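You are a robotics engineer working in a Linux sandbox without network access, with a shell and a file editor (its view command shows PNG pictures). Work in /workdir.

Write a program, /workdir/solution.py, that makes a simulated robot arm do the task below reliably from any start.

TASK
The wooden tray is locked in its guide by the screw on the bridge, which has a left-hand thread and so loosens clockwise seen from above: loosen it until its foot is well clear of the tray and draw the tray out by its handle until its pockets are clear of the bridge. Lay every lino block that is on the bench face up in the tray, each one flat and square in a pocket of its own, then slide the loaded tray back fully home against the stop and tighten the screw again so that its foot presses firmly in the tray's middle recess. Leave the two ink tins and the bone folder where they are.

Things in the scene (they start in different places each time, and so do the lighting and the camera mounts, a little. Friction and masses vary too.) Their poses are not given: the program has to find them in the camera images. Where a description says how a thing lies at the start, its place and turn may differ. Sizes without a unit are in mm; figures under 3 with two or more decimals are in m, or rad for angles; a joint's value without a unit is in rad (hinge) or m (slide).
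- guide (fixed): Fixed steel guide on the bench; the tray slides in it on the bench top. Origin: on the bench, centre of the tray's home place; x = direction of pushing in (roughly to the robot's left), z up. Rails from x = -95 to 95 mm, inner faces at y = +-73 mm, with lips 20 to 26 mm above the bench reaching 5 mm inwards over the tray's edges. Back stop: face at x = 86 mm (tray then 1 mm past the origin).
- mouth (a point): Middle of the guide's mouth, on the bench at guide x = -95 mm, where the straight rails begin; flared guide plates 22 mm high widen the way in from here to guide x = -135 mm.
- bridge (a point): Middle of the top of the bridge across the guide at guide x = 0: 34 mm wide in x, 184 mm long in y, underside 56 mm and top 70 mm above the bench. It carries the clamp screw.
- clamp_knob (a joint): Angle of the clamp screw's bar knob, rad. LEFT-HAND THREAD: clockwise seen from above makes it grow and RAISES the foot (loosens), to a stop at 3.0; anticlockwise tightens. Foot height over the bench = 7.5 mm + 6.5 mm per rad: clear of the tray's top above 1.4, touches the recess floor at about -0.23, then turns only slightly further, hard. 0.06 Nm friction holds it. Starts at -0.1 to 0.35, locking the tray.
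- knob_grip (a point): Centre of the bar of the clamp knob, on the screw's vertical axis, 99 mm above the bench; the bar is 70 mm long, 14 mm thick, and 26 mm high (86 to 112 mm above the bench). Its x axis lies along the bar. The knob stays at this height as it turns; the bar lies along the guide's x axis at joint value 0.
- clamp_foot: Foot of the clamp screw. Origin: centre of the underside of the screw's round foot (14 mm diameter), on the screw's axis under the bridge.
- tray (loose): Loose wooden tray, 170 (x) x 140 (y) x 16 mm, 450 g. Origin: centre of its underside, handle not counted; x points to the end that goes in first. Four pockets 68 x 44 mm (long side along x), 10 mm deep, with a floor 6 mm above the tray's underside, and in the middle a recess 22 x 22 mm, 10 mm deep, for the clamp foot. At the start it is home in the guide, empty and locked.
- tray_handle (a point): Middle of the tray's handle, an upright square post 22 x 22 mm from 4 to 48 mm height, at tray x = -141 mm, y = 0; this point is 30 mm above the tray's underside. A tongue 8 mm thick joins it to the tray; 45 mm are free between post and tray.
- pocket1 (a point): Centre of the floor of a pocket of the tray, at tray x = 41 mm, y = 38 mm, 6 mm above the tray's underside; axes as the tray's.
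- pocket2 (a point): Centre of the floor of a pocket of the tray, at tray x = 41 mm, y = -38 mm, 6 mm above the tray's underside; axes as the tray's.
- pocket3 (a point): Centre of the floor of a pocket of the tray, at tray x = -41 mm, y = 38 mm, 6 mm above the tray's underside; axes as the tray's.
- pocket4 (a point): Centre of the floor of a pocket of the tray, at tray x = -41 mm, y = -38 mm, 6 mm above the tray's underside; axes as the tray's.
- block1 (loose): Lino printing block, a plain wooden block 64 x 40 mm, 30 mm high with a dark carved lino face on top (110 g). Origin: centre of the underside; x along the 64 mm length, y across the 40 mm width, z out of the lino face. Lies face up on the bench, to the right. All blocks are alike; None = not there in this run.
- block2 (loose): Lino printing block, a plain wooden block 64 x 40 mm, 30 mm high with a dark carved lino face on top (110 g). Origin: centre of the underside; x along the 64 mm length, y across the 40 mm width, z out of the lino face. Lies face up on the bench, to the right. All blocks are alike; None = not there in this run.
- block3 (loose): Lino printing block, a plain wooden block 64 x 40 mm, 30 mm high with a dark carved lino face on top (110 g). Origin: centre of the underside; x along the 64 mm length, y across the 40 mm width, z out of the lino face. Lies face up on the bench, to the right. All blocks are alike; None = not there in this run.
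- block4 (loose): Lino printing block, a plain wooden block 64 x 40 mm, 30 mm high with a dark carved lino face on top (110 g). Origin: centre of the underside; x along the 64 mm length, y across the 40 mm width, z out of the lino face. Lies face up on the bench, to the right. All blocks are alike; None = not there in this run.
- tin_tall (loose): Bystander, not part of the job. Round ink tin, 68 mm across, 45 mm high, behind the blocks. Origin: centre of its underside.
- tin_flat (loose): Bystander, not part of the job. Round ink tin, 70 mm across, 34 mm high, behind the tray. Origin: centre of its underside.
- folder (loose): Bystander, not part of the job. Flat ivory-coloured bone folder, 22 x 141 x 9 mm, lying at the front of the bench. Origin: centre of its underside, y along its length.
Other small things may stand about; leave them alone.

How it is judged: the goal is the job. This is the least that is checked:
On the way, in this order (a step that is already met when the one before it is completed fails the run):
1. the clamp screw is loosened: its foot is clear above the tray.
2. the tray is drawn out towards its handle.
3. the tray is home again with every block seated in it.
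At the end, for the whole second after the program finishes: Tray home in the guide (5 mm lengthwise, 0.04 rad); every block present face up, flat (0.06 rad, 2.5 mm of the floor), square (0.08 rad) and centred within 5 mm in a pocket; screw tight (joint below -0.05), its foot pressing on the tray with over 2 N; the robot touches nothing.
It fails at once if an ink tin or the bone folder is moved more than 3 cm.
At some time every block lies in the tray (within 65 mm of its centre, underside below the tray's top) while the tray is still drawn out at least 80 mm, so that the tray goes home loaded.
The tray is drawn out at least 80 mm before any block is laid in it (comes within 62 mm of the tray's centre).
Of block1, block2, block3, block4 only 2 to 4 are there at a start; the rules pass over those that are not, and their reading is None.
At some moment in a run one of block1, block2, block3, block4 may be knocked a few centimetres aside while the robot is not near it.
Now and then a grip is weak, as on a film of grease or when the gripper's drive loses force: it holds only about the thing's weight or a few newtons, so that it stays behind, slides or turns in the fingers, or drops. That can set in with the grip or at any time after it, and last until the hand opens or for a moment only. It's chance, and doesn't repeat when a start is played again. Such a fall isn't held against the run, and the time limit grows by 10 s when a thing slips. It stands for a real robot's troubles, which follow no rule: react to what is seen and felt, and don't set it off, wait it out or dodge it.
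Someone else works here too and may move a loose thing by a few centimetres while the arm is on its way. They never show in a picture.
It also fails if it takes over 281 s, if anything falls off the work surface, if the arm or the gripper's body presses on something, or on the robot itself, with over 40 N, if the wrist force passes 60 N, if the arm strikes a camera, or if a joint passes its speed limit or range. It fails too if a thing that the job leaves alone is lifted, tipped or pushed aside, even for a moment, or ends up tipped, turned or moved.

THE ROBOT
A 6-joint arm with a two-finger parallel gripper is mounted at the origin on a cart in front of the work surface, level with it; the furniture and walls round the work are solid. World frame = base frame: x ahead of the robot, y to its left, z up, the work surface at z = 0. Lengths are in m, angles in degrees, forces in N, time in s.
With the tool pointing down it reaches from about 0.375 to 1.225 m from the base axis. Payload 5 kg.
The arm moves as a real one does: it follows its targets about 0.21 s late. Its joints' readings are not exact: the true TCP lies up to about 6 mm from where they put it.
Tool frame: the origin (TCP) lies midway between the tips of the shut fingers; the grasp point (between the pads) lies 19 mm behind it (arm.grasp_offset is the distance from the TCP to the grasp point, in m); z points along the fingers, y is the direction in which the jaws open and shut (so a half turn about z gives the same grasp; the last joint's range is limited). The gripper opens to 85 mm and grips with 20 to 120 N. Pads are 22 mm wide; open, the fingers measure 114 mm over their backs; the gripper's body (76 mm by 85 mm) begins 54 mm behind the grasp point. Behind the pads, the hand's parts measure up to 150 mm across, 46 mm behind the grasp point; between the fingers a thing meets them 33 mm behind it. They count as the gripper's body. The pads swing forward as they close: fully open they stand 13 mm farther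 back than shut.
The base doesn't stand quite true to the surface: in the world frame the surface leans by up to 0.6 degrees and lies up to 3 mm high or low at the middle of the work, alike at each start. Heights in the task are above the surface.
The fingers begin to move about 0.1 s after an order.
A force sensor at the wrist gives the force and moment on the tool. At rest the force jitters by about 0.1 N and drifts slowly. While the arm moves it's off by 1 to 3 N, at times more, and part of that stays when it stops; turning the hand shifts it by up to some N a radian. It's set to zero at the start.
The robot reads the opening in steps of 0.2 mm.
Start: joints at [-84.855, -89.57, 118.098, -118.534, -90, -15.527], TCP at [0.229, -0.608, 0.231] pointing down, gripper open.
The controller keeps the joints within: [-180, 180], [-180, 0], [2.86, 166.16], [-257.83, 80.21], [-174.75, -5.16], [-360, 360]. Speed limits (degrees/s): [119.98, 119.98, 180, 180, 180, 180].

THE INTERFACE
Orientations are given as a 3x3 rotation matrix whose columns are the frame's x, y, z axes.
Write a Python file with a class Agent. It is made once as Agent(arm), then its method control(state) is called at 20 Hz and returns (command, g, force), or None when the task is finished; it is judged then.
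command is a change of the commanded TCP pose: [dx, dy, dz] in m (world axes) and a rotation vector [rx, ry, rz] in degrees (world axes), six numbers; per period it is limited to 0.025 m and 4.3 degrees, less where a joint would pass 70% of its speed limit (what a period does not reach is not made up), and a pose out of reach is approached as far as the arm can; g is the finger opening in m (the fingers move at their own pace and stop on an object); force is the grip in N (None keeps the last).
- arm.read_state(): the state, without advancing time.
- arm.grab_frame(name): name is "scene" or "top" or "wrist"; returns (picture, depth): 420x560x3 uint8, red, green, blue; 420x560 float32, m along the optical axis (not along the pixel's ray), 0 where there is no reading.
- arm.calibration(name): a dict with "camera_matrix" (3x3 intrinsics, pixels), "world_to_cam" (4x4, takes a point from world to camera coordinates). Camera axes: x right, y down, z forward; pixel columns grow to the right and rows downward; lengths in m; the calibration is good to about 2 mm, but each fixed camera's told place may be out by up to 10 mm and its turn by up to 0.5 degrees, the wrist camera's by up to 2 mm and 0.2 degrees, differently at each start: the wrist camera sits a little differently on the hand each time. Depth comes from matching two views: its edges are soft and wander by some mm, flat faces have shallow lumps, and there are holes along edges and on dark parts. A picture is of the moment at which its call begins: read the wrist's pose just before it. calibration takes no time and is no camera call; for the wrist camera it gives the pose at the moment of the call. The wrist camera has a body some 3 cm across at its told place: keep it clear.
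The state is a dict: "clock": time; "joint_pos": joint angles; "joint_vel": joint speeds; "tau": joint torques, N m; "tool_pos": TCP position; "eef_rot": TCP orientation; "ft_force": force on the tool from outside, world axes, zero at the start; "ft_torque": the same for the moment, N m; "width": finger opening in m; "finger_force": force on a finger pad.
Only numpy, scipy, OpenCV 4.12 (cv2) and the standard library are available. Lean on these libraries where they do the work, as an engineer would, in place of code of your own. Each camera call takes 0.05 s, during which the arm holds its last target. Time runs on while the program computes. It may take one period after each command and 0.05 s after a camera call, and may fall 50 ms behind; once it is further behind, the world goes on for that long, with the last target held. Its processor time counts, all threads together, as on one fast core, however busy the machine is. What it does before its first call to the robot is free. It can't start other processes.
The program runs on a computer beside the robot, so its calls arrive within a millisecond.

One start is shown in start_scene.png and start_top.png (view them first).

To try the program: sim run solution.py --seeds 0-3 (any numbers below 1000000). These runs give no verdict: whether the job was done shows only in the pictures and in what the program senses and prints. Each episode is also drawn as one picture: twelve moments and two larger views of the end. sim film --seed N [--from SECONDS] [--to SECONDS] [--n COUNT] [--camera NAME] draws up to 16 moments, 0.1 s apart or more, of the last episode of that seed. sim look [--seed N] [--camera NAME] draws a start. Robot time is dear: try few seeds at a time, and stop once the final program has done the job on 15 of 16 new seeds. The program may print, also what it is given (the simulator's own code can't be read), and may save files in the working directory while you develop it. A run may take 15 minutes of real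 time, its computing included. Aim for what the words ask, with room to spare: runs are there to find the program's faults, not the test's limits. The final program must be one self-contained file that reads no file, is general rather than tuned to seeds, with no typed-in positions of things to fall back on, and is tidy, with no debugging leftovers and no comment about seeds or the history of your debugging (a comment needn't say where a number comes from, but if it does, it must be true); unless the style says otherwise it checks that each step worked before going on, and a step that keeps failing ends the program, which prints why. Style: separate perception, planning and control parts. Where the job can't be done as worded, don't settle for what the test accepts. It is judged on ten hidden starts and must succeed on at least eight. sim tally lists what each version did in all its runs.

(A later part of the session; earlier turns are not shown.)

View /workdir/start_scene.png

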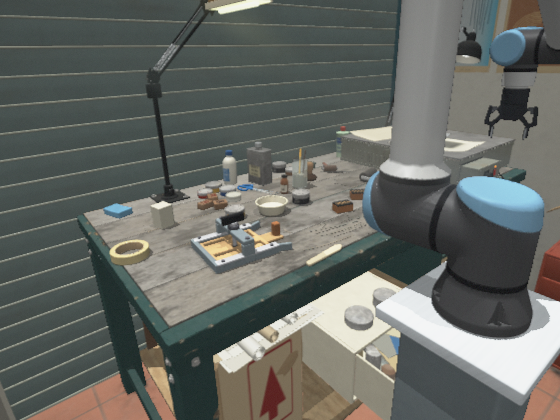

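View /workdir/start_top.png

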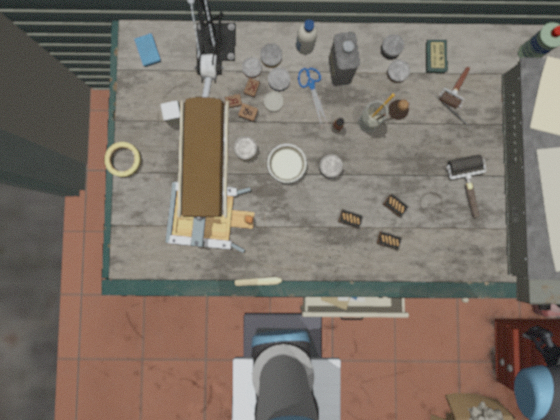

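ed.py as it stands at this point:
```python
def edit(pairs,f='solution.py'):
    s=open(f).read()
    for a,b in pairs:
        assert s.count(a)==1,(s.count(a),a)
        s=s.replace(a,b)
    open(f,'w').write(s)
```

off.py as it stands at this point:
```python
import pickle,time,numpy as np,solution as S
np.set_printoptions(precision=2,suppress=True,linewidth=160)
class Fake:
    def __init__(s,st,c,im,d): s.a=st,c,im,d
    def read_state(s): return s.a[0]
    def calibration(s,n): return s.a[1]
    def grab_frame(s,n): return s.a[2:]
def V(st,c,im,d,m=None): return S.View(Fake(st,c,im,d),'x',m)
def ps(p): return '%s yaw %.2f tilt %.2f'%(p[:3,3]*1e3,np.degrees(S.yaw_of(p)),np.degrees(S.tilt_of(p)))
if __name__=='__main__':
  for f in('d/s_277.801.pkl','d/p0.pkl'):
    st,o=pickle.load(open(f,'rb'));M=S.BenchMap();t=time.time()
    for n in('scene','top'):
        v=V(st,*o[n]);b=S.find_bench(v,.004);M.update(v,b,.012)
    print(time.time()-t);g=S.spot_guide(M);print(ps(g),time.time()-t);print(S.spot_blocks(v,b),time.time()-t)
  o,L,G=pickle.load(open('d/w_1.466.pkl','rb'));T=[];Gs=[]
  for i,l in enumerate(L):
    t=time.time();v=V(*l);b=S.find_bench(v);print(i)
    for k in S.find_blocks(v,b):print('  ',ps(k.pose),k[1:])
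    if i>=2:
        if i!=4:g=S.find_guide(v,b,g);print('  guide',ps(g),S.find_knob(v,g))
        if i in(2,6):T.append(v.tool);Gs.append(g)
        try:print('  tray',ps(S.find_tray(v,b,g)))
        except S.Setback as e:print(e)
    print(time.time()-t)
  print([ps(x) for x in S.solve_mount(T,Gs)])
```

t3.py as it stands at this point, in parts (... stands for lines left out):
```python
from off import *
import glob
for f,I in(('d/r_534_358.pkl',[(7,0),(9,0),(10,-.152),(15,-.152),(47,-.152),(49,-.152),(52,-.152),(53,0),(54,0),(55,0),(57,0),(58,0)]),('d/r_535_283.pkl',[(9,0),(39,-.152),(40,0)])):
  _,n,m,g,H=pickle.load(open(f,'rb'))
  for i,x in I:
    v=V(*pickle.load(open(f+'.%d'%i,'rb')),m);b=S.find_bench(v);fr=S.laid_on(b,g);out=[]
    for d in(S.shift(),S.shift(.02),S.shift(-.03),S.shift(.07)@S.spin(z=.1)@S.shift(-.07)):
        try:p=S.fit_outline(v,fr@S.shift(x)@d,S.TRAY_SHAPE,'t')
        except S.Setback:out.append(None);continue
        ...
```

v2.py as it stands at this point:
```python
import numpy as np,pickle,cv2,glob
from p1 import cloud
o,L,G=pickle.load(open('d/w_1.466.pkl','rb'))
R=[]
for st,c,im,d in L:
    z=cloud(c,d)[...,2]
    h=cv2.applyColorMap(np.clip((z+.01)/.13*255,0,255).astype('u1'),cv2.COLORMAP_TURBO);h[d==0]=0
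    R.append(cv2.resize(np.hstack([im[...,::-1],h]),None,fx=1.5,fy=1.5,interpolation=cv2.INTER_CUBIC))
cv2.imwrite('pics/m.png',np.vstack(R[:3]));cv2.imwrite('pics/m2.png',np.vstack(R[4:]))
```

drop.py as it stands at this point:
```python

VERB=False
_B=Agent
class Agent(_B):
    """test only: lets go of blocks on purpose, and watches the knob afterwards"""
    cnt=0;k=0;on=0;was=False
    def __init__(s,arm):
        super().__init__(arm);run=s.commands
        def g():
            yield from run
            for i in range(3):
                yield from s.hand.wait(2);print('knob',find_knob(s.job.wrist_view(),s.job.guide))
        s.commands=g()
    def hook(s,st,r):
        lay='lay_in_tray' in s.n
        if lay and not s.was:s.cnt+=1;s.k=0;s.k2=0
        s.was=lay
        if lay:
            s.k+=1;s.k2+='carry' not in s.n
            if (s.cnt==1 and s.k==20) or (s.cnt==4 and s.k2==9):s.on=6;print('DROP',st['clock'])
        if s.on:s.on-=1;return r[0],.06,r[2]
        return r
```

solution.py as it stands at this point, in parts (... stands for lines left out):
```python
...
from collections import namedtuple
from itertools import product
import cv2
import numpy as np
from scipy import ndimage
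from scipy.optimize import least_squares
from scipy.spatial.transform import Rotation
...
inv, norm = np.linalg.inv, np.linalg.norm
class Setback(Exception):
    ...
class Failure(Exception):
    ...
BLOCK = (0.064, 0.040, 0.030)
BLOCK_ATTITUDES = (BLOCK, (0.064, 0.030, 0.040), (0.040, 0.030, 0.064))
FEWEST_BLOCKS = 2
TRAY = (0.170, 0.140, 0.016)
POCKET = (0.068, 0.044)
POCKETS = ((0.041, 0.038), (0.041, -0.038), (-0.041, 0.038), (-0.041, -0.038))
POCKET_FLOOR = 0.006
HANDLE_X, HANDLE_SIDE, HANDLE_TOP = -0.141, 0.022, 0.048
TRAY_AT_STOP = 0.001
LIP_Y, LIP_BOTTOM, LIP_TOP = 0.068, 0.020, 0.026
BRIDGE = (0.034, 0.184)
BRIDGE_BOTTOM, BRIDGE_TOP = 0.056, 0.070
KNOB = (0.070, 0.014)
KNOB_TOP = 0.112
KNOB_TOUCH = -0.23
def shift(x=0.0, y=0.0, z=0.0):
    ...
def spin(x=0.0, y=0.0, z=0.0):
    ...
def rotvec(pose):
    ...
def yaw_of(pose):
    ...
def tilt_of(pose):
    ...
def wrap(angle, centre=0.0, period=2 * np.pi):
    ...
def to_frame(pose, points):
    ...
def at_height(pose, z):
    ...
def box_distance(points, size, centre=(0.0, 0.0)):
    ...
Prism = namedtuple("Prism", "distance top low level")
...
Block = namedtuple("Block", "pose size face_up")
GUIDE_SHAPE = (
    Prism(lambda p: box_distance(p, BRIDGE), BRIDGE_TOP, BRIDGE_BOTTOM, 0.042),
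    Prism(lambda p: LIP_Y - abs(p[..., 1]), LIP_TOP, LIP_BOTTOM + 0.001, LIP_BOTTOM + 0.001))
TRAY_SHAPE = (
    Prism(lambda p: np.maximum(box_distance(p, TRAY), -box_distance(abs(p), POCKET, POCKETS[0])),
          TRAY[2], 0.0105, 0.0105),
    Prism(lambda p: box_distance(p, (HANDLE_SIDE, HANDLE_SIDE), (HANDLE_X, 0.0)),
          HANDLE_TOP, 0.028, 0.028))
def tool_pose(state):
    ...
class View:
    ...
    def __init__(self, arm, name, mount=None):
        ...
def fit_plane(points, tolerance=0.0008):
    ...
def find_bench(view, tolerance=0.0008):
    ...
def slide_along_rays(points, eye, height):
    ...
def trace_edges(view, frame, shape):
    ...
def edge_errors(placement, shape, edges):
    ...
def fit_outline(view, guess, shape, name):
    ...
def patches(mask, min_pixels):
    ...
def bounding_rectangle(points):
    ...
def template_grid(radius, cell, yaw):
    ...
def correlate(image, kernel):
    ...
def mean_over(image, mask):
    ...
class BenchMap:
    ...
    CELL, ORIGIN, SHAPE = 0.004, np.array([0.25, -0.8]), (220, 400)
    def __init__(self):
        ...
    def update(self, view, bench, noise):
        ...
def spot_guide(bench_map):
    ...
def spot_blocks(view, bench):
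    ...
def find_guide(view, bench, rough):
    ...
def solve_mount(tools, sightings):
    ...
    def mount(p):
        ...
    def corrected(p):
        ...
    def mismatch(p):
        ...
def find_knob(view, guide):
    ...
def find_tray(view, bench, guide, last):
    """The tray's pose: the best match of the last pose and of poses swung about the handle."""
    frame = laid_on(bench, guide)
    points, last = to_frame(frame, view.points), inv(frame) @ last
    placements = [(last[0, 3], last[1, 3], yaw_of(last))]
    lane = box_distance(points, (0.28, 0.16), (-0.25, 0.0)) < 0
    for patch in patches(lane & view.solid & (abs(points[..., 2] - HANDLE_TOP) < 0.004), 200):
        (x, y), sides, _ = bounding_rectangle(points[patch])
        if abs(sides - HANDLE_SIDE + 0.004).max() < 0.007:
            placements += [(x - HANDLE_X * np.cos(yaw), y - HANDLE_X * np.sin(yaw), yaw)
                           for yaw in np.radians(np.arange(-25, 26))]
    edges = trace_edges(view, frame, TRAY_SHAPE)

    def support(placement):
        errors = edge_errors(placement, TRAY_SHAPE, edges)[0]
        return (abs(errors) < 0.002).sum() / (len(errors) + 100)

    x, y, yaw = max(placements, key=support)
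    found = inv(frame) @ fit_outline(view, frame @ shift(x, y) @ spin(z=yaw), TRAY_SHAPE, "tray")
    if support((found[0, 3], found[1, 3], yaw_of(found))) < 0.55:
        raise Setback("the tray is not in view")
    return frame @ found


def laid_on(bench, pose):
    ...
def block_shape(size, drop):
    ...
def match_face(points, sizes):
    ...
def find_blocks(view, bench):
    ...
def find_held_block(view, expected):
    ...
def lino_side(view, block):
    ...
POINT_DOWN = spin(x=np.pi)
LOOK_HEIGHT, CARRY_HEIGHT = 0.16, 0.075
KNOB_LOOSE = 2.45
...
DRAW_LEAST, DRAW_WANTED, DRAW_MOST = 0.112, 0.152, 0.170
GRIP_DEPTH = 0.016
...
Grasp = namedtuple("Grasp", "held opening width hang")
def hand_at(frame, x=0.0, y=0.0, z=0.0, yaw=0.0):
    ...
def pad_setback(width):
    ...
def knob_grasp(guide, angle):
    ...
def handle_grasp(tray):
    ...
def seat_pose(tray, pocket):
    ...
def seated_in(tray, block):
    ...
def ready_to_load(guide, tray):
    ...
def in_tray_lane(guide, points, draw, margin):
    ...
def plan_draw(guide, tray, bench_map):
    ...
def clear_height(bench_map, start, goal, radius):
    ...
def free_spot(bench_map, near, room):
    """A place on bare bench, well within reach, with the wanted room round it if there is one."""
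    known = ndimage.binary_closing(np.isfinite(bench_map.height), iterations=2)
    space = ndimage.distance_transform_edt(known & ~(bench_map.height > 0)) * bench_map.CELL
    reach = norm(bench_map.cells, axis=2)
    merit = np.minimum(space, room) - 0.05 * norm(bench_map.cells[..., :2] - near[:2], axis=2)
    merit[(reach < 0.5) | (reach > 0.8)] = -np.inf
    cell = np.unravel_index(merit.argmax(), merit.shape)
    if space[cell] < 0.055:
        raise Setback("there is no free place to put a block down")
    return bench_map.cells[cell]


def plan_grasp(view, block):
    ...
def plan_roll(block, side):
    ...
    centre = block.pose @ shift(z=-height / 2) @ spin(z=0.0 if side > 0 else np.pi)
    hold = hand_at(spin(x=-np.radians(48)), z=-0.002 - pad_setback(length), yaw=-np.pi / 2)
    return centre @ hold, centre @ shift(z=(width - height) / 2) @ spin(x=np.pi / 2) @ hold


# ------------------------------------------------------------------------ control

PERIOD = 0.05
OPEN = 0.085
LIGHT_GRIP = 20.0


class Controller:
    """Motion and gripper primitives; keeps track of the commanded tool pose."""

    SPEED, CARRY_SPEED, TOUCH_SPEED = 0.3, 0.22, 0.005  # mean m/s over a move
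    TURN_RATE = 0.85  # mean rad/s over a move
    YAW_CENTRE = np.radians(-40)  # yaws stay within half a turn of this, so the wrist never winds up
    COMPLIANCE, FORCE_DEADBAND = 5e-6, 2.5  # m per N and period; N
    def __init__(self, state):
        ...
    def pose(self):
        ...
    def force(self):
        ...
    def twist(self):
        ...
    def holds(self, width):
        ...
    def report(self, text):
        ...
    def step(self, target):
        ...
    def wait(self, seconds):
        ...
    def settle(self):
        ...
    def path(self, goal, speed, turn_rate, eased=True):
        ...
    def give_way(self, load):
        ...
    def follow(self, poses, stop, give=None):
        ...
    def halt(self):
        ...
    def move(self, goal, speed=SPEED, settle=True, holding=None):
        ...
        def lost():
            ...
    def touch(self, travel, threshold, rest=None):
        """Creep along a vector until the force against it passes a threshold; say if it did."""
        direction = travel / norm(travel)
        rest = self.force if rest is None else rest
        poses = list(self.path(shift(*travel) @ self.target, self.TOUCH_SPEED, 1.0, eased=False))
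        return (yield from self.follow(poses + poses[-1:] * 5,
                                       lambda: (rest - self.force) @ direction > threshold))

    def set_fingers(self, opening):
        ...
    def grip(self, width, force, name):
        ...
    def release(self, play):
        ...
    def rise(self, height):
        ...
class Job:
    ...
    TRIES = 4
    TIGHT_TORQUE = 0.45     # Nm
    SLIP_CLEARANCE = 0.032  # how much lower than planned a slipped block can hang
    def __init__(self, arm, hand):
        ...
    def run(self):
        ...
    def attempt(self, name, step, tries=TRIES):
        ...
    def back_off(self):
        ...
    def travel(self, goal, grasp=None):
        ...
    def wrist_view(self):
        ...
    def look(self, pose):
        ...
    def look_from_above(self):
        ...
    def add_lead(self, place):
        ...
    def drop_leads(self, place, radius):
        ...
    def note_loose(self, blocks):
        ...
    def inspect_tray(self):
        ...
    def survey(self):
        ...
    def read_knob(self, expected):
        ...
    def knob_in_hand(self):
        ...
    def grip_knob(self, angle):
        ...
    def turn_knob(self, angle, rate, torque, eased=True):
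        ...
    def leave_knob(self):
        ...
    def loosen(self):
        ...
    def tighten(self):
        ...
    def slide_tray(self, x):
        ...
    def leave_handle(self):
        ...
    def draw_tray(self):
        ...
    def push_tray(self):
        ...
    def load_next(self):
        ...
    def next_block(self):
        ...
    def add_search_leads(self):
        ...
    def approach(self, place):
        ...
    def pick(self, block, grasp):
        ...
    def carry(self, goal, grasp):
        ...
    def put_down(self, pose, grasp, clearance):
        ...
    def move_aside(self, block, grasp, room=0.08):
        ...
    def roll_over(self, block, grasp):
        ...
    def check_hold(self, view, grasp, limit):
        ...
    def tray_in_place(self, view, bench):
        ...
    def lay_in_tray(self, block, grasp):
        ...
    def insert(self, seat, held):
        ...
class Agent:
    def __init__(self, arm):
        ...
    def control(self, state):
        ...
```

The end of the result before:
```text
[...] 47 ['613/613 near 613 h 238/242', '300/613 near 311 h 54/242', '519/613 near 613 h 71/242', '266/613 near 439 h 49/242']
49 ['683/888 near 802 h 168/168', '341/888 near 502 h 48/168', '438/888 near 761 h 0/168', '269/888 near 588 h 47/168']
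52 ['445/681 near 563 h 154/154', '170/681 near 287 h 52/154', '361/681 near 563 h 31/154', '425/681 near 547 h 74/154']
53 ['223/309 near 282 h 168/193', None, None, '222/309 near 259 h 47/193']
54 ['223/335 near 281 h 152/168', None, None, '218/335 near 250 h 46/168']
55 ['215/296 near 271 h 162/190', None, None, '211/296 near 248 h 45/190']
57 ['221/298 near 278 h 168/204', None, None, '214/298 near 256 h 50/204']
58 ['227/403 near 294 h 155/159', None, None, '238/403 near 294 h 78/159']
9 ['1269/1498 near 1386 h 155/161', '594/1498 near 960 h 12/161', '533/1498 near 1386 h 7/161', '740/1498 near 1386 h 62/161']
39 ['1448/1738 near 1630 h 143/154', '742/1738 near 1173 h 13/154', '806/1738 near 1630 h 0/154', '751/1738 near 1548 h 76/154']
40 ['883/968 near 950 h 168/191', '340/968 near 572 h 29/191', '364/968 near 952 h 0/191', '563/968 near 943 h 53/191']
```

```bash
cd /workdir; python3 - <<'E'
from ed import edit
edit([
("""        errors = edge_errors(placement, TRAY_SHAPE, edges)[0]
        return (abs(errors) < 0.002).sum() / (len(errors) + 100)

    x, y, yaw = max(placements, key=support)
""","""        \"\"\"Shares of the body's and of the handle's edges that a placement explains.\"\"\"
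        return [(abs(errors) < 0.002).sum() / max(len(errors), 80)
                for errors in edge_errors(placement, TRAY_SHAPE, edges)]

    x, y, yaw = max(placements, key=lambda placement: np.dot(support(placement), (2, 1)))
"""),
("""    if support((found[0, 3], found[1, 3], yaw_of(found))) < 0.55:
""","""    body, handle = support((found[0, 3], found[1, 3], yaw_of(found)))
    if body < (0.35 if handle > 0.6 else 0.88):
"""),
])
E
sed -n '/^class Job/,$p' solution.py; awk 'length>104' solution.py
```

```text
class Job:
    """The steps of the task; each one is checked and, after a setback, tried again."""

    TRIES = 4
    TIGHT_TORQUE = 0.45     # Nm
    SLIP_CLEARANCE = 0.032  # how much lower than planned a slipped block can hang

    def __init__(self, arm, hand):
        self.arm, self.hand, self.report = arm, hand, hand.report
        self.map = BenchMap()
        self.mount = self.guide = self.tray = None
        self.counted = 0      # blocks that the top camera showed at the start
        self.certain = 0      # blocks known from close by to exist
        self.leads = []       # places where a loose block was last seen or lost
        self.filled = set()   # pockets with a block seated in them

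    def run(self):
        try:
            yield from self.attempt("find the guide", self.survey)
            yield from self.attempt("loosen the screw", self.loosen)
            yield from self.attempt("draw the tray out", self.draw_tray)
            while (yield from self.attempt("load a block", self.load_next, tries=6)):
                self.report(f"{len(self.filled)} of {max(self.counted, self.certain)} blocks seated")
            yield from self.attempt("slide the tray home", self.push_tray)
            yield from self.attempt("tighten the screw", self.tighten)
            self.report("job done")
        except Failure as failure:
            self.report(f"stopped: {failure}")

    def attempt(self, name, step, tries=TRIES):
        for count in range(tries):
            try:
                if count:
                    yield from self.back_off()
                return (yield from step())
            except Setback as setback:
                reason = str(setback)
                self.report(f"{name}: {reason}")
        raise Failure(f"could not {name} in {tries} tries: {reason}")

    def back_off(self):
        if self.hand.opening == 0:
            yield from self.hand.release(0.008)
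        yield from self.hand.rise(LOOK_HEIGHT)

    # Getting about and looking

    def travel(self, goal, grasp=None):
        """Go to a pose, empty-handed or with a grasped block, over whatever stands on the way."""
        hand, start = self.hand, self.hand.target
        if grasp is None:
            radius, margin, manner = 0.06, 0.03, {}
        else:
            radius, margin = 0.045, grasp.hang + 0.016
            manner = {"speed": hand.CARRY_SPEED, "holding": grasp.width}
        safe = clear_height(self.map, start[:3, 3], goal[:3, 3], radius) + margin
        if safe > start[2, 3] + 0.008:
            yield from hand.move(at_height(start, safe), settle=False, **manner)
        if safe > goal[2, 3] + 0.008:
            yield from hand.move(at_height(goal, safe), **manner)
        yield from hand.move(goal, **manner)

    def wrist_view(self):
        return View(self.arm, "wrist", self.mount)

    def look(self, pose):
        """Take a wrist view with the empty hand; returns it with the bench plane it shows."""
        self.hand.opening = OPEN
        yield from self.travel(pose)
        view = self.wrist_view()
        bench = find_bench(view)
        self.map.update(view, bench, noise=0.005)
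        return view, bench

    def look_from_above(self):
        """Note the blocks that the top camera shows outside the tray."""
        view = View(self.arm, "top")
        for place in spot_blocks(view, find_bench(view, 0.004)):
            if self.tray is None or box_distance(to_frame(self.tray, place), TRAY) > 0:
                self.add_lead(place)

    def add_lead(self, place):
        self.drop_leads(place, 0.03)
        self.leads.append(place)

    def drop_leads(self, place, radius):
        self.leads = [lead for lead in self.leads if norm(lead[:2] - place[:2]) > radius]

    def note_loose(self, blocks):
        loose = [block for block in blocks if seated_in(self.tray, block) is None]
        for block in loose:
            self.add_lead(block.pose[:3, 3])
        return loose

    def inspect_tray(self):
        """Measure the tray and see which pockets are filled; returns the loose blocks in view."""
        for x in (-0.055, -0.1):
            view, bench = yield from self.look(hand_at(self.tray, x=x, z=LOOK_HEIGHT, yaw=np.pi))
            try:
                self.tray = find_tray(view, bench, self.guide, self.tray)
                break
            except Setback:
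                continue
        else:
            raise Setback("the tray is not to be seen")
        blocks = find_blocks(view, bench)
        self.filled = {seated_in(self.tray, block) for block in blocks} - {None}
        self.certain = max(self.certain, len(self.filled))
        return self.note_loose(blocks)

    def survey(self):
        """Find things with the fixed cameras, then the guide from both sides with the wrist's."""
        for name in ("scene", "top"):
            view = View(self.arm, name)
            self.map.update(view, find_bench(view, 0.004), noise=0.012)
        guide = spot_guide(self.map)
        self.look_from_above()
        self.counted = min(len(self.leads), len(POCKETS))
        self.mount, tools, sightings = None, [], []
        for yaw in (np.pi, 0.0):
            view, bench = yield from self.look(hand_at(guide, z=LOOK_HEIGHT + 0.01, yaw=yaw))
            guide = find_guide(view, bench, guide)
            tools.append(view.tool)
            sightings.append(guide)
        self.mount, self.guide = solve_mount(tools, sightings)
        self.tray = self.guide

    # The screw

    def read_knob(self, expected):
        view, _ = yield from self.look(hand_at(self.guide, z=LOOK_HEIGHT, yaw=-expected))
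        return find_knob(view, self.guide)

    def knob_in_hand(self):
        return wrap(-yaw_of(inv(self.guide) @ self.hand.pose), 1.0)

    def grip_knob(self, angle):
        grasp = knob_grasp(self.guide, angle)
        self.hand.opening = KNOB[1] + 0.03
        yield from self.hand.move(grasp @ shift(z=-0.035))
        yield from self.hand.move(grasp, speed=0.05)
        yield from self.hand.grip(KNOB[1], 50.0, "knob")

    def turn_knob(self, angle, rate, torque, eased=True):
        """Turn the gripped knob; returns True if a torque or a lost grip stopped it early."""
        hand = self.hand
        now = wrap(-yaw_of(inv(self.guide) @ hand.target), 1.0)
        poses = list(hand.path(hand.target @ spin(z=angle - now), hand.SPEED, rate, eased))
        return (yield from hand.follow(
            poses + poses[-1:] * 6, lambda: abs(hand.twist) > torque or not hand.holds(KNOB[1]),
            give=np.eye(3)))

    def leave_knob(self):
        """Let go of the knob and return the angle at which it stays."""
        yield from self.hand.release(0.03)
        yield from self.hand.rise(LOOK_HEIGHT)
        return (yield from self.read_knob(self.knob_in_hand()))

    def loosen(self):
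        yield from self.grip_knob((yield from self.read_knob(0.0)))
        yield from self.turn_knob(KNOB_LOOSE, 0.7, self.TIGHT_TORQUE)
        angle = yield from self.leave_knob()
        if angle < KNOB_LOOSE - 0.3:
            raise Setback(f"the screw turned only to {angle:.2f} rad")
        self.report(f"screw loosened to {angle:.2f} rad")

    def tighten(self):
        angle = yield from self.read_knob(np.pi / 2)
        yield from self.grip_knob(angle)
        if angle > KNOB_TOUCH + 0.15:
            yield from self.turn_knob(KNOB_TOUCH + 0.1, 0.7, self.TIGHT_TORQUE)
        if self.knob_in_hand() < KNOB_TOUCH + 0.3:
            yield from self.turn_knob(KNOB_TOUCH - 0.25, 0.12, self.TIGHT_TORQUE, eased=False)
        torque = -self.hand.twist
        angle = yield from self.leave_knob()
        if torque < 0.7 * self.TIGHT_TORQUE or angle > KNOB_TOUCH + 0.08:
            raise Setback(f"the screw is not tight: {angle:.2f} rad, {torque:.2f} Nm")
        self.report(f"screw tightened with {torque:.2f} Nm, stays at {angle:.2f} rad")

    # The tray

    def slide_tray(self, x):
        """Take the handle and bring the tray to x on the guide's centre line; keeps hold."""
        hand, grasp = self.hand, handle_grasp(self.tray)
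        hand.opening = HANDLE_SIDE + 0.024
        yield from self.travel(grasp @ shift(z=-0.06))
        view = self.wrist_view()
        moved = inv(self.tray) @ find_tray(view, find_bench(view), self.guide, self.tray)
        if norm((shift(-HANDLE_X) @ moved @ shift(HANDLE_X))[:2, 3]) > 0.004:
            raise Setback("the tray has been moved")
        yield from hand.move(grasp, speed=0.06)
        rest = hand.force
        yield from hand.grip(HANDLE_SIDE, 50.0, "handle")
        axis = self.guide[:3, 0]
        poses = list(hand.path(handle_grasp(self.guide @ shift(x)), 0.04, 0.1))
        stopped = yield from hand.follow(
            poses + poses[-1:] * 6, lambda: norm(hand.force) > 25 or not hand.holds(HANDLE_SIDE),
            give=np.eye(3) - np.outer(axis, axis))
        self.tray = hand.pose @ inv(handle_grasp(np.eye(4)))
        if stopped:
            raise Setback("the tray jammed" if hand.holds(HANDLE_SIDE) else "the handle slipped")
        return rest

    def leave_handle(self):
        yield from self.hand.release(0.02)
        yield from self.hand.rise(CARRY_HEIGHT)

    def draw_tray(self):
        yield from self.inspect_tray()
        lane = hand_at(self.guide, x=-0.21, z=LOOK_HEIGHT, yaw=np.pi)
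        for block in self.note_loose(find_blocks(*(yield from self.look(lane)))):
            place = block.pose[:3, 3]
            if in_tray_lane(self.guide, place, DRAW_WANTED, 0.04):
                yield from self.move_aside(*(yield from self.approach(place)))
                yield from self.look(lane)
        yield from self.slide_tray(-plan_draw(self.guide, self.tray, self.map))
        yield from self.leave_handle()
        yield from self.inspect_tray()
        if not ready_to_load(self.guide, self.tray):
            raise Setback("the tray is not out far enough and straight")
        self.report(f"tray drawn out {-1000 * (inv(self.guide) @ self.tray)[0, 3]:.0f} mm")

    def push_tray(self):
        yield from self.inspect_tray()
        rest = yield from self.slide_tray(TRAY_AT_STOP - 0.004)
        at_stop = yield from self.hand.touch(0.01 * self.guide[:3, 0], 16.0, rest)
        self.tray = self.guide
        yield from self.leave_handle()
        yield from self.inspect_tray()
        error = inv(self.guide @ shift(TRAY_AT_STOP)) @ self.tray
        if abs(error[0, 3]) > (0.0025 if at_stop else 0.001) or abs(yaw_of(error)) > 0.03:
            raise Setback(f"the tray stands {-1000 * error[0, 3]:.1f} mm from the stop")
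        self.report(f"tray home, {-1000 * error[0, 3]:.1f} mm from the stop as seen")

    # The blocks

    def load_next(self):
        """Seat one more block; returns False once none is left."""
        for _ in range(12):
            if not ready_to_load(self.guide, self.tray):
                yield from self.draw_tray()
            place = yield from self.next_block()
            if place is None:
                loose = yield from self.inspect_tray()
                if loose or len(self.filled) < self.certain or not ready_to_load(self.guide, self.tray):
                    continue
                return False
            block, grasp = yield from self.approach(place)
            self.certain = max(self.certain, len(self.filled) + 1)
            if not block.face_up:
                yield from self.roll_over(block, grasp)
            elif grasp.width != BLOCK[1]:
                yield from self.move_aside(block, grasp)
            else:
                before = len(self.filled)
                yield from self.pick(block, grasp)
                yield from self.lay_in_tray(block, grasp)
                yield from self.inspect_tray()
                if len(self.filled) <= before:
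                    raise Setback("the block is not seated in its pocket")
                return True
        raise Setback("no block could be brought face up into the open")

    def next_block(self):
        """Follow up the leads until a loose block is in view; None if all are in the tray."""
        for widen in (None, self.look_from_above, self.add_search_leads):
            if widen and len(self.filled) < len(POCKETS):
                widen()
            while self.leads and len(self.filled) < len(POCKETS):
                lead = min(self.leads, key=lambda place: norm(place - self.tray[:3, 3]))
                self.drop_leads(lead, 0.03)
                loose = []
                if box_distance(to_frame(self.tray, lead), TRAY) < 0.1:
                    loose = yield from self.inspect_tray()
                if not loose:
                    over = shift(*lead[:2]) @ spin(z=yaw_of(self.guide) + np.pi)
                    loose = self.note_loose(find_blocks(
                        *(yield from self.look(hand_at(over, x=-0.02, z=LOOK_HEIGHT)))))
                if loose:
                    return min((block.pose[:3, 3] for block in loose), key=lambda p: norm(p - lead))
        if len(self.filled) < max(self.certain, FEWEST_BLOCKS):
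            raise Failure(f"a block is missing: {len(self.filled)} in the tray, no other in sight")
        if len(self.filled) < self.counted:
            self.report(f"the top camera counted {self.counted} blocks, but a search shows no more")
        return None

    def add_search_leads(self):
        """If a block is missing, plan looks over the bench from the guide's mouth outwards."""
        if len(self.filled) < max(self.counted, self.certain, FEWEST_BLOCKS):
            for x, y in product(np.arange(-0.15, -0.8, -0.15), (-0.1, 0.1)):
                place = (self.guide @ shift(x, y))[:3, 3]
                if norm(place) > 0.42 and place[0] < 0.72:
                    self.add_lead(place)

    def approach(self, place):
        """Hover over the block near a place until it lies still under the hand; plan its grasp."""
        camera_side = yaw_of(self.guide) + np.pi
        view = self.wrist_view()
        bench = find_bench(view)
        for _ in range(4):
            loose = self.note_loose(find_blocks(view, bench))
            block = min(loose, key=lambda b: norm(b.pose[:3, 3] - place), default=None)
            if block is None or norm(block.pose[:3, 3] - place) > 0.08:
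                raise Setback("the block is no longer where it was seen")
            if abs(wrap(yaw_of(block.pose) - camera_side)) > np.pi / 2:
                block = block._replace(pose=block.pose @ spin(z=np.pi))
            if tilt_of(inv(bench) @ block.pose) < 0.04:
                block = block._replace(pose=laid_on(bench, block.pose)
                                       @ shift(z=(inv(bench) @ block.pose)[2, 3]))
            self.drop_leads(place, 0.01)
            place, camera_side = block.pose[:3, 3], yaw_of(block.pose)
            self.add_lead(place)
            hover = hand_at(shift(*place), z=0.05, yaw=camera_side)
            error = inv(hover) @ view.tool
            if norm(error[:3, 3]) < 0.008 and norm(rotvec(error)) < 0.15:
                return block, plan_grasp(view, block)
            view, bench = yield from self.look(hover)
        raise Setback("the block keeps moving")

    def pick(self, block, grasp):
        hand, pose = self.hand, block.pose @ inv(grasp.held)
        hand.opening = grasp.opening
        yield from hand.move(pose @ shift(z=-0.025))
        yield from hand.move(pose, speed=0.035)
        yield from hand.grip(grasp.width, 60.0, "block")
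        yield from hand.move(shift(z=0.06) @ pose, speed=0.08, holding=grasp.width)

    def carry(self, goal, grasp):
        """Travel with a block; if it falls, note where to look for it."""
        try:
            yield from self.travel(goal, grasp)
        except Setback:
            self.add_lead(self.hand.pose[:3, 3])
            raise

    def put_down(self, pose, grasp, clearance):
        """Lower the held block by feel from a clearance above the pose of its upper face."""
        hand, goal = self.hand, pose @ inv(grasp.held)
        self.add_lead(pose[:3, 3])
        yield from self.carry(shift(z=0.06) @ goal, grasp)
        yield from hand.move(shift(z=clearance) @ goal, speed=0.08, holding=grasp.width)
        yield from hand.touch(np.array([0, 0, -clearance - 0.003]), 6.0)
        yield from hand.release(0.015)
        yield from hand.rise(goal[2, 3] + 0.06)

    def move_aside(self, block, grasp, room=0.08):
        """Put a block on open bench, its length pointing at the robot; returns its new pose."""
        self.map.height[in_tray_lane(self.guide, self.map.cells, DRAW_WANTED, 0.0)
                        & ~(self.map.height > 0)] = TRAY[2]
        spot = free_spot(self.map, block.pose[:3, 3], room)
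        bench = find_bench(self.wrist_view())
        pose = laid_on(bench, shift(*spot) @ spin(z=np.arctan2(spot[1], spot[0])))
        pose = pose @ shift(z=block.size[2])
        yield from self.pick(block, grasp)
        self.drop_leads(block.pose[:3, 3], 0.02)
        yield from self.put_down(pose, grasp, 0.012)
        return pose

    def roll_over(self, block, grasp):
        """Give a block that fell over a quarter turn that brings its lino up, or nearer to it."""
        hand = self.hand
        pose = yield from self.move_aside(block, grasp, room=0.14)
        view, bench = yield from self.look(hand_at(pose, y=-0.02, z=0.08, yaw=-np.pi / 2))
        near = [b for b in find_blocks(view, bench) if norm(b.pose[:3, 3] - pose[:3, 3]) < 0.03]
        if not near or near[0].face_up:
            return
        block = near[0]
        start, end = plan_roll(block, lino_side(view, block))
        hand.opening = min(block.size[0] + 0.02, OPEN)
        yield from hand.move(shift(z=0.09) @ start)
        yield from hand.move(start, speed=0.05)
        yield from hand.grip(block.size[0], 60.0, "block")
        for waypoint in (shift(z=0.04) @ start, shift(z=0.04) @ end, shift(z=0.005) @ end):
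            yield from hand.move(waypoint, holding=block.size[0])
        yield from hand.touch(np.array([0, 0, -0.008]), 6.0)
        yield from hand.release(0.02)
        yield from hand.rise(LOOK_HEIGHT - 0.04)

    def check_hold(self, view, grasp, limit):
        """The held block's pose in the tool frame, or None if it has tilted or slid too far."""
        try:
            slip = inv(grasp.held) @ find_held_block(view, grasp.held)
        except Setback:
            return None
        if tilt_of(slip) > 0.07 or norm(slip[:3, 3]) > limit:
            return None
        # The pads fix everything but sliding and pitching between them.
        return grasp.held @ shift(slip[0, 3], 0.0, slip[2, 3]) @ spin(y=rotvec(slip)[1])

    def tray_in_place(self, view, bench):
        try:
            moved = inv(self.tray) @ find_tray(view, bench, self.guide, self.tray)
        except Setback:
            return False
        return norm(moved[:2, 3]) < 0.003 and abs(yaw_of(moved)) < 0.025

    def lay_in_tray(self, block, grasp):
        """Carry the block just picked to an empty pocket, or back to the bench if that can't be."""
        hand = self.hand
        if self.check_hold(self.wrist_view(), grasp, 0.007) is None:
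            yield from self.put_down(block.pose, grasp, self.SLIP_CLEARANCE)
            raise Setback("the block slipped in the fingers as it was lifted")
        self.drop_leads(block.pose[:3, 3], 0.02)
        yield from self.carry(hand_at(self.tray, x=-0.075, z=CARRY_HEIGHT, yaw=np.pi), grasp)
        view = self.wrist_view()
        bench, held = find_bench(view), self.check_hold(view, grasp, 0.011)
        if held is not None and self.tray_in_place(view, bench):
            pocket = min(set(range(len(POCKETS))) - self.filled)
            seat = seat_pose(self.tray, pocket) @ spin(z=np.pi)
            self.add_lead(seat[:3, 3])
            over = seat @ shift(z=0.028) @ inv(held)
            yield from hand.move(at_height(over, hand.target[2, 3]), settle=False, holding=BLOCK[1])
            yield from hand.move(over, speed=0.08, holding=BLOCK[1])
            held = self.check_hold(self.wrist_view(), grasp, 0.013)
            if held is not None:
                yield from self.insert(seat, held)
                self.drop_leads(seat[:3, 3], 0.01)
                return
            yield from hand.rise(CARRY_HEIGHT + 0.02)
        spot = free_spot(self.map, (self.tray @ shift(-0.3))[:3, 3], 0.09)
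        pose = laid_on(bench, shift(*spot) @ spin(z=yaw_of(view.tool))) @ shift(z=BLOCK[2])
        yield from self.put_down(pose, grasp, self.SLIP_CLEARANCE if held is None else 0.012)
        yield from self.inspect_tray()
        raise Setback("the block slipped in the fingers" if held is None else "the tray has been moved")

    def insert(self, seat, held):
        """Lower the block into its pocket by feel, trying to either side if it meets the rim."""
        hand = self.hand
        above = TRAY[2] - POCKET_FLOOR + 0.003
        for dx, dy in ((0, 0), (1, 0), (-1, 0), (0, 1), (0, -1), (1, 1), (-1, 1), (1, -1), (-1, -1)):
            start = seat @ shift(0.002 * dx, 0.002 * dy, above) @ inv(held)
            yield from hand.move(start, speed=0.025, holding=BLOCK[1])
            yield from hand.touch(-(above + 0.002) * seat[:3, 2], 4.0)
            if (inv(seat) @ hand.pose @ held)[2, 3] < 0.007:
                break
        yield from hand.release(0.004)
        yield from hand.move(shift(z=0.025) @ hand.target, speed=0.06, settle=False)
        yield from hand.rise(CARRY_HEIGHT + 0.02)


class Agent:
    def __init__(self, arm):
        self.hand = Controller(arm.read_state())
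        self.commands = Job(arm, self.hand).run()

    def control(self, state):
        self.hand.state = state
        return next(self.commands, None)
```

```bash
cd /workdir; python3 - <<'E'
from ed import edit
edit([
('''angle, rate, torque, eased=True):
        """Turn the gripped knob; returns True if a torque or a lost grip stopped it early."""''','''angle, rate, eased=True):
        """Turn the gripped knob to an angle, or until it is tight or forces the fingers open."""'''),
("""        return (yield from hand.follow(
            poses + poses[-1:] * 6, lambda: abs(hand.twist) > torque or not hand.holds(KNOB[1]),
            give=np.eye(3)))""","""        yield from hand.follow(poses + poses[-1:] * LAG_PERIODS,
                               lambda: abs(hand.twist) > self.TIGHT_TORQUE or not hand.holds(KNOB[1]),
                               give=np.eye(3))"""),
("KNOB_LOOSE, 0.7, self.TIGHT_TORQUE","KNOB_LOOSE, 0.7"),("0.1, 0.7, self.TIGHT_TORQUE","0.1, 0.7"),("0.12, self.TIGHT_TORQUE,","0.12,"),
("poses + poses[-1:] * 6, lambda: norm(","poses + poses[-1:] * LAG_PERIODS,\n            lambda: norm("),
("poses[-1:] * 5","poses[-1:] * LAG_PERIODS"),
("PERIOD = 0.05\n","PERIOD = 0.05\nLAG_PERIODS = 6  # periods for the arm to catch up with its command\n"),
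("""        yield from hand.move(pose @ shift(z=-0.025))
""","""        yield from hand.move(pose @ shift(z=-0.03))
        view = self.wrist_view()
        if not any(norm(seen.pose[:3, 3] - block.pose[:3, 3]) < 0.004
                   for seen in find_blocks(view, find_bench(view))):
            raise Setback("the block has been moved")
"""),
("hand.move(pose, speed=0.035)","hand.move(pose, speed=0.04)"),
("room=0.14","room=0.18"),
("(reach > 0.8)","(reach > 0.72)"),
("""    merit = np.minimum(space, room) - 0.05""","""    # A tilted hand brings the wrist low, so tall things need a wider berth.
    berth = ndimage.distance_transform_edt(~(bench_map.height > 0.125)) * bench_map.CELL - 0.2
    merit = np.minimum(np.minimum(space, berth), room)
    merit -= 0.05"""),
("merit[(reach < 0.5) | (reach > 0.72)] = -np.inf","merit[(reach < 0.5) | (reach > 0.72) | (space < 0.06)] = -np.inf"),
("if space[cell] < 0.055:","if np.isinf(merit[cell]):"),
("""        self.map.height[in_tray_lane(self.guide, self.map.cells, DRAW_WANTED, 0.0)
                        & ~(self.map.height > 0)] = TRAY[2]
""","""        lane = in_tray_lane(self.guide, self.map.cells, DRAW_WANTED, 0.0)
        self.map.height[lane] = np.fmax(self.map.height[lane], TRAY[2])  # reserved for the tray
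"""),
("""            if tilt_of(inv(bench) @ block.pose) < 0.04:
                block = block._replace(pose=laid_on(bench, block.pose)
                                       @ shift(z=(inv(bench) @ block.pose)[2, 3]))
""","""            on_bench = inv(bench) @ block.pose
            if tilt_of(on_bench) < 0.04:  # level: the bench gives a better normal than the face
                block = block._replace(pose=laid_on(bench, block.pose) @ shift(z=on_bench[2, 3]))
"""),
])
E
python3 - <<'E'
from off import *
import cv2
_,n,m,g,H=pickle.load(open('d/r_534_358.pkl','rb'));M=S.BenchMap();M.height=H
im=cv2.applyColorMap(np.clip(np.nan_to_num(H)/.25*255,0,255).astype('u1'),cv2.COLORMAP_TURBO);im[np.isnan(H)]=128
for p in([.57,-.44,0],[.4,-.2,0],[.65,-.1,0]):
    s=S.free_spot(M,np.array(p),.18);print(s);cv2.circle(im,tuple(((s[:2]-M.ORIGIN)/M.CELL).astype(int)[::-1].tolist()),3,(255,255,255))
print(H[80,0:60:3])
cv2.imwrite('pics/m.png',cv2.resize(im[::-1,::-1],None,fx=3,fy=3,interpolation=0))
E
rm d/r_*; cat solution.py devtail.py > dev.py; echo "VERB=False" >> dev.py; sim run dev.py --seeds 5,7,8,9 | grep -v ' touch True 1[1-3]'
```

View /workdir/pics/m.png

```text
[ 0.58 -0.28  0.  ]
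[ 0.57 -0.27  0.  ]
[ 0.57 -0.27  0.  ]
[ nan  nan  nan 0.14 0.14 0.14 0.14 0.14 0.13 0.14 0.13 0.13 0.   0.   0.   0.   0.   0.   0.   0.  ]
seed 5: ran (142.69 s, 4.04 s of it while the program computed)
  peaks (forces smoothed over 0.04 s; joint_speed as a share of its limit): {'wrist_N': 24.9, 'joint_speed': 0.5}; upsets: ['block4 knocked at 73.0 s']
  printed:
    [ 18.6 s] screw loosened to 2.44 rad
    [ 34.3 s] tray drawn out 152 mm
    [ 53.0 s] 1 of 4 blocks seated
    [ 72.5 s] 2 of 4 blocks seated
    [ 91.7 s] 3 of 4 blocks seated
    [111.5 s] 4 of 4 blocks seated
       123.1 touch True 3.9 of 10.0 [ -5.03 -20.54   6.22]
    [127.0 s] tray home, 0.6 mm from the stop as seen
    [141.2 s] screw tightened with 0.50 Nm, stays at -0.26 rad
    [141.2 s] job done
    d/r_594_314.pkl
seed 7: ran (142.64 s, 3.09 s of it while the program computed)
  peaks (forces smoothed over 0.04 s; joint_speed as a share of its limit): {'wrist_N': 27.7, 'joint_speed': 0.54}; upsets: ['block2 knocked at 31.2 s']
  printed:
    [ 18.3 s] screw loosened to 2.44 rad
    [ 33.9 s] tray drawn out 152 mm
    [ 53.2 s] 1 of 4 blocks seated
    [ 72.6 s] 2 of 4 blocks seated
    [ 92.0 s] 3 of 4 blocks seated
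    [112.1 s] 4 of 4 blocks seated
       123.6 touch True 3.9 of 10.0 [ -7.25 -20.24  11.08]
    [127.1 s] tray home, 0.5 mm from the stop as seen
    [141.2 s] screw tightened with 0.50 Nm, stays at -0.25 rad
    [141.2 s] job done
    d/r_534_357.pkl
seed 8: ran (126.87 s, 3.48 s of it while the program computed)
  peaks (forces smoothed over 0.04 s; joint_speed as a share of its limit): {'wrist_N': 21.26, 'joint_speed': 0.52}; upsets: ['block4 knocked at 16.1 s']
  printed:
    [ 18.7 s] screw loosened to 2.44 rad
    [ 34.3 s] tray drawn out 152 mm
    [ 53.2 s] 1 of 3 blocks seated
    [ 72.3 s] 2 of 3 blocks seated
    [ 91.9 s] 3 of 3 blocks seated
       107.9 touch True 4.1 of 10.0 [  6.31 -17.58  -3.6 ]
    [111.3 s] tray home, 0.5 mm from the stop as seen
    [125.4 s] screw tightened with 0.48 Nm, stays at -0.25 rad
    [125.4 s] job done
    d/r_559_332.pkl
seed 9: ran (139.66 s, 3.76 s of it while the program computed)
  peaks (forces smoothed over 0.04 s; joint_speed as a share of its limit): {'wrist_N': 19.96, 'joint_speed': 0.48}; upsets: ['block1 was moved 22 mm at 36.9 s', 'block4 knocked at 52.8 s']
  printed:
    [ 18.6 s] screw loosened to 2.44 rad
    [ 34.0 s] tray drawn out 140 mm
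       49.6 touch True 9.1 of 15.0 [-3.57 -0.44  9.19]
    [ 52.3 s] 1 of 4 blocks seated
       68.0 touch True 9.3 of 15.0 [-3.38 -0.38  7.93]
    [ 70.8 s] 2 of 4 blocks seated
    [ 89.9 s] 3 of 4 blocks seated
    [109.3 s] 4 of 4 blocks seated
       120.6 touch True 4.2 of 10.0 [ -0.34 -16.91  -0.65]
    [124.0 s] tray home, 1.1 mm from the stop as seen
    [138.2 s] screw tightened with 0.50 Nm, stays at -0.26 rad
    [138.2 s] job done
    d/r_609_281.pkl
seed 5 drawn, picture: /workdir/pics/film_23_5.png
seed 7 drawn, picture: /workdir/pics/film_23_7.png
seed 8 drawn, picture: /workdir/pics/film_23_8.png
seed 9 drawn, picture: /workdir/pics/film_23_9.png
4 run
```

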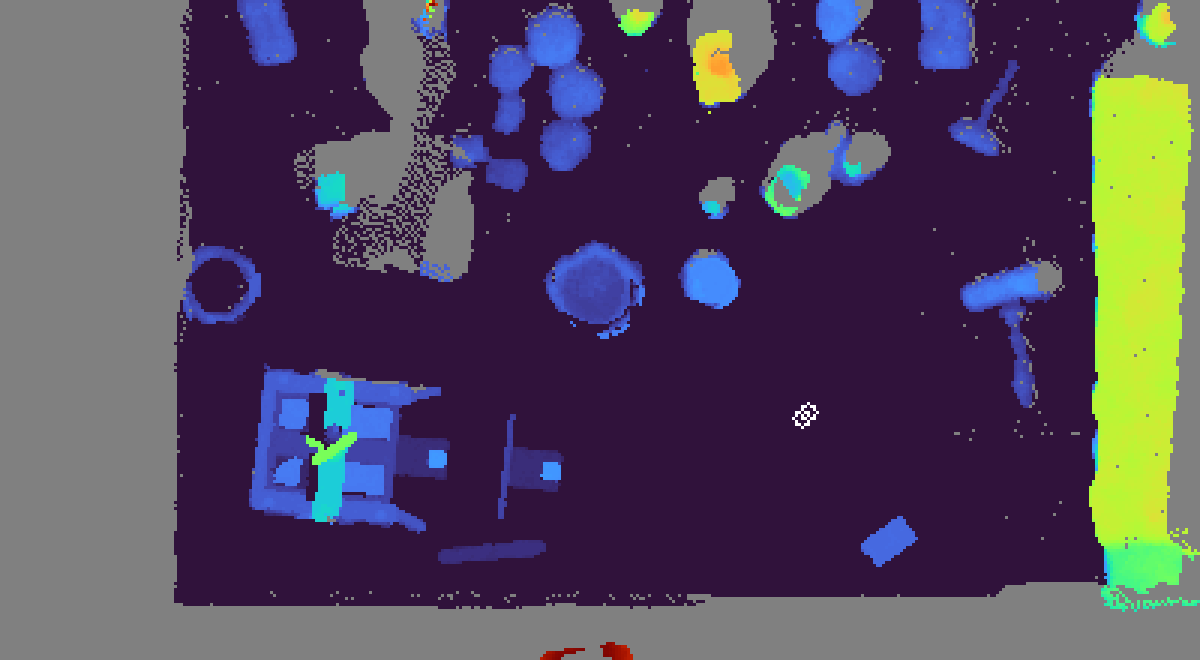

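```bash
cd /workdir; python3 - <<'E'
from ed import edit
edit([("""@ pose, speed=0.08, holding=grasp.width)
""","""@ pose, speed=0.08, holding=grasp.width)
        if box_distance(to_frame(self.tray, block.pose[:3, 3]), TRAY) > 0.04:
            self.map.height[box_distance(to_frame(block.pose, self.map.cells), block.size) < 0.005] = 0
""")])
E
cat > flip.py <<'E'

VERB=False
_ln=Job.load_next;_fb=find_blocks;_ls=lino_side
def _load(s):
    """test only: first turns a block face down"""
    global find_blocks,lino_side
    if not hasattr(s,'done'):
        s.done=1
        b,g=yield from s.approach((yield from s.next_block()))
        find_blocks=lambda v,b:[k._replace(face_up=False) for k in _fb(v,b)]
        try: yield from s.roll_over(b,g)
        finally: find_blocks=_fb
        lino_side=lambda v,b:-_ls(v,b)
        try: yield from s.roll_over(*(yield from s.approach((yield from s.next_block()))))
        finally: lino_side=_ls
        print('FLIPPED')
    return (yield from _ln(s))
Job.load_next=_load
_ro=Job.roll_over
def _roll(s,b,g):
    s.report('roll %s'%(b.size,));yield from _ro(s,b,g)
Job.roll_over=_roll
E
rm d/r_*; cat solution.py devtail.py flip.py > devflip.py; cat solution.py devtail.py drop.py > devdrop.py; sim run devflip.py --seeds 8;  sim run devdrop.py --seeds 9,10
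```

```text
seed 8: ran (206.57 s, 4.62 s of it while the program computed)
  peaks (forces smoothed over 0.04 s; joint_speed as a share of its limit): {'wrist_N': 19.21, 'joint_speed': 0.52}; upsets: ['block4 knocked at 16.1 s']
  printed:
    [ 18.6 s] screw loosened to 2.44 rad
    [ 34.3 s] tray drawn out 152 mm
    [ 38.0 s] roll (0.064, 0.04, 0.03)
       49.1 touch True 12.1 of 15.0 [-3.05  1.7  12.75]
       63.6 touch False 8.0 of 8.0 [0.45 0.   0.1 ]
    [ 68.4 s] roll (0.064, 0.04, 0.03)
       79.2 touch True 10.5 of 15.0 [-3.4   0.71 12.94]
    FLIPPED
       98.8 touch True 12.8 of 15.0 [-3.79 -0.76 13.63]
    [101.5 s] 1 of 3 blocks seated
       118.8 touch True 13.2 of 15.0 [-4.32 -1.02 14.07]
    [121.5 s] 2 of 3 blocks seated
    [125.9 s] roll (0.064, 0.03, 0.04)
       135.7 touch True 11.2 of 15.0 [-2.63  2.99 14.8 ]
       152.9 touch True 3.3 of 8.0 [-2.5   1.9  13.14]
       173.2 touch True 13.4 of 15.0 [-6.53 -0.22 19.  ]
    [175.8 s] 3 of 3 blocks seated
       187.6 touch True 4.1 of 10.0 [  4.89 -15.6   -3.98]
    [191.0 s] tray home, 0.5 mm from the stop as seen
    [205.1 s] screw tightened with 0.47 Nm, stays at -0.26 rad
    [205.1 s] job done
    d/r_559_332.pkl
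seed 8 drawn, picture: /workdir/pics/film_24_8.png
1 run
seed 9: ran (165.02 s, 4.57 s of it while the program computed)
  peaks (forces smoothed over 0.04 s; joint_speed as a share of its limit): {'wrist_N': 20.81, 'joint_speed': 0.48}; upsets: ['block1 was moved 22 mm at 36.8 s', 'block4 knocked at 45.7 s']
  printed:
    [ 18.6 s] screw loosened to 2.43 rad
    [ 33.9 s] tray drawn out 140 mm
    DROP 43.2083
    [ 43.6 s] load a block: the block left the fingers
       58.9 touch True 9.1 of 15.0 [-2.09  0.03  8.2 ]
    [ 61.6 s] 1 of 4 blocks seated
       77.2 touch True 9.4 of 15.0 [-3.04 -0.25  7.96]
    [ 80.0 s] 2 of 4 blocks seated
    DROP 91.4583
    [ 91.7 s] load a block: the block left the fingers
       106.7 touch True 11.8 of 15.0 [-3.74 -0.01 12.27]
    [109.2 s] 3 of 4 blocks seated
       125.8 touch True 12.2 of 15.0 [-4.16 -0.13 13.95]
    [128.4 s] 4 of 4 blocks seated
       139.8 touch True 4.3 of 10.0 [ -1.21 -17.56   1.08]
    [143.2 s] tray home, 1.0 mm from the stop as seen
    [157.3 s] screw tightened with 0.50 Nm, stays at -0.26 rad
    [157.3 s] job done
    knob -0.26390088
    knob -0.25981498
    knob -0.26310647
    d/r_609_281.pkl
seed 10: ran (149.36 s, 4.21 s of it while the program computed)
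  peaks (forces smoothed over 0.04 s; joint_speed as a share of its limit): {'wrist_N': 22.88, 'joint_speed': 0.51}; upsets: ['block2 knocked at 16.8 s']
  printed:
    [ 18.1 s] screw loosened to 2.45 rad
    [ 33.8 s] tray drawn out 152 mm
    DROP 43.025
    [ 43.4 s] load a block: the block left the fingers
       61.2 touch True 12.0 of 15.0 [-5.47  0.12 19.35]
    [ 64.0 s] 1 of 3 blocks seated
       80.2 touch True 12.5 of 15.0 [-5.1  -0.63 16.26]
    [ 83.0 s] 2 of 3 blocks seated
    DROP 94.4667
    [ 94.7 s] load a block: the block left the fingers
       109.8 touch True 12.5 of 15.0 [-4.36  0.38 18.96]
    [112.4 s] 3 of 3 blocks seated
       124.2 touch True 3.6 of 10.0 [ -6.13 -18.01   6.52]
    [127.7 s] tray home, 0.6 mm from the stop as seen
    [141.8 s] screw tightened with 0.51 Nm, stays at -0.24 rad
    [141.8 s] job done
    knob -0.24788582
    knob -0.2387886
    knob -0.2462157
    d/r_556_272.pkl
seed 9 drawn, picture: /workdir/pics/film_26_9.png
seed 10 drawn, picture: /workdir/pics/film_26_10.png
2 run
```

```bash
cd /workdir; python3 - <<'E'
from ed import edit
edit([("shift(z=0.005) @ end","shift(z=0.007) @ end"),("np.array([0, 0, -0.008])","np.array([0, 0, -0.014])")])
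E
rm d/r_*; sim run solution.py --seeds 100-107 | grep -v 'blocks seated$' 
```

```text
seed 100: ran (142.94 s, 2.99 s of it while the program computed)
  peaks (forces smoothed over 0.04 s; joint_speed as a share of its limit): {'wrist_N': 24.39, 'joint_speed': 0.54}; upsets: ['block4 knocked at 8.1 s']
  printed:
    [ 18.5 s] screw loosened to 2.43 rad
    [ 34.1 s] tray drawn out 152 mm
    [127.4 s] tray home, 0.4 mm from the stop as seen
    [141.6 s] screw tightened with 0.48 Nm, stays at -0.26 rad
    [141.6 s] job done
seed 101: ran (141.9 s, 3.45 s of it while the program computed)
  peaks (forces smoothed over 0.04 s; joint_speed as a share of its limit): {'wrist_N': 24.16, 'joint_speed': 0.52}; upsets: ['block1 knocked at 30.4 s']
  printed:
    [ 18.1 s] screw loosened to 2.45 rad
    [ 33.9 s] tray drawn out 152 mm
    [126.5 s] tray home, 0.4 mm from the stop as seen
    [140.6 s] screw tightened with 0.47 Nm, stays at -0.25 rad
    [140.6 s] job done
seed 102: ran (104.38 s, 2.38 s of it while the program computed)
  peaks (forces smoothed over 0.04 s; joint_speed as a share of its limit): {'wrist_N': 26.05, 'joint_speed': 0.54}; upsets: ['block1 was moved 26 mm at 2.2 s', 'block3 knocked at 10.8 s']
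  printed:
    [ 18.3 s] screw loosened to 2.44 rad
    [ 33.8 s] tray drawn out 152 mm
    [ 89.0 s] tray home, 0.5 mm from the stop as seen
    [103.0 s] screw tightened with 0.48 Nm, stays at -0.24 rad
    [103.0 s] job done
seed 103: ran (103.23 s, 2.68 s of it while the program computed)
  peaks (forces smoothed over 0.04 s; joint_speed as a share of its limit): {'wrist_N': 22.17, 'joint_speed': 0.51}; upsets: ['block4 knocked at 23.4 s', 'block2 was moved 18 mm at 36.5 s']
  printed:
    [ 18.2 s] screw loosened to 2.45 rad
    [ 33.8 s] tray drawn out 152 mm
    [ 87.8 s] tray home, 0.5 mm from the stop as seen
    [101.9 s] screw tightened with 0.48 Nm, stays at -0.25 rad
    [101.9 s] job done
seed 104: ran (141.47 s, 3.42 s of it while the program computed)
  peaks (forces smoothed over 0.04 s; joint_speed as a share of its limit): {'wrist_N': 26.89, 'joint_speed': 0.49}; upsets: ['block1 knocked at 29.1 s']
  printed:
    [ 18.2 s] screw loosened to 2.45 rad
    [ 26.3 s] no firm grip on the handle
    [ 35.2 s] tray drawn out 152 mm
    [125.9 s] tray home, 0.5 mm from the stop as seen
    [140.1 s] screw tightened with 0.50 Nm, stays at -0.25 rad
    [140.1 s] job done
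seed 105: ran (142.97 s, 3.42 s of it while the program computed)
  peaks (forces smoothed over 0.04 s; joint_speed as a share of its limit): {'wrist_N': 24.9, 'joint_speed': 0.53}; upsets: ['block2 knocked at 29.1 s', 'block1 was moved 29 mm at 37.5 s']
  printed:
    [ 19.3 s] screw loosened to 2.45 rad
    [ 34.9 s] tray drawn out 152 mm
    [127.6 s] tray home, 0.5 mm from the stop as seen
    [141.6 s] screw tightened with 0.47 Nm, stays at -0.25 rad
    [141.6 s] job done
seed 106: ran (140.77 s, 3.17 s of it while the program computed)
  peaks (forces smoothed over 0.04 s; joint_speed as a share of its limit): {'wrist_N': 20.44, 'joint_speed': 0.51}; upsets: ['block2 knocked at 45.1 s']
  printed:
    [ 18.2 s] screw loosened to 2.45 rad
    [ 33.8 s] tray drawn out 152 mm
    [125.2 s] tray home, 0.6 mm from the stop as seen
    [139.4 s] screw tightened with 0.48 Nm, stays at -0.25 rad
    [139.4 s] job done
seed 107: ran (122.82 s, 3.12 s of it while the program computed)
  peaks (forces smoothed over 0.04 s; joint_speed as a share of its limit): {'wrist_N': 21.18, 'joint_speed': 0.53}; upsets: ['block3 knocked at 51.3 s']
  printed:
    [ 18.6 s] screw loosened to 2.44 rad
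    [ 34.2 s] tray drawn out 152 mm
    [107.3 s] tray home, 0.3 mm from the stop as seen
    [121.5 s] screw tightened with 0.50 Nm, stays at -0.24 rad
    [121.5 s] job done
seed 100 drawn, picture: /workdir/pics/film_34_100.png
seed 101 drawn, picture: /workdir/pics/film_34_101.png
seed 102 drawn, picture: /workdir/pics/film_34_102.png
seed 103 drawn, picture: /workdir/pics/film_34_103.png
seed 104 drawn, picture: /workdir/pics/film_34_104.png
seed 105 drawn, picture: /workdir/pics/film_34_105.png
seed 106 drawn, picture: /workdir/pics/film_34_106.png
seed 107 drawn, picture: /workdir/pics/film_34_107.png
8 run
```

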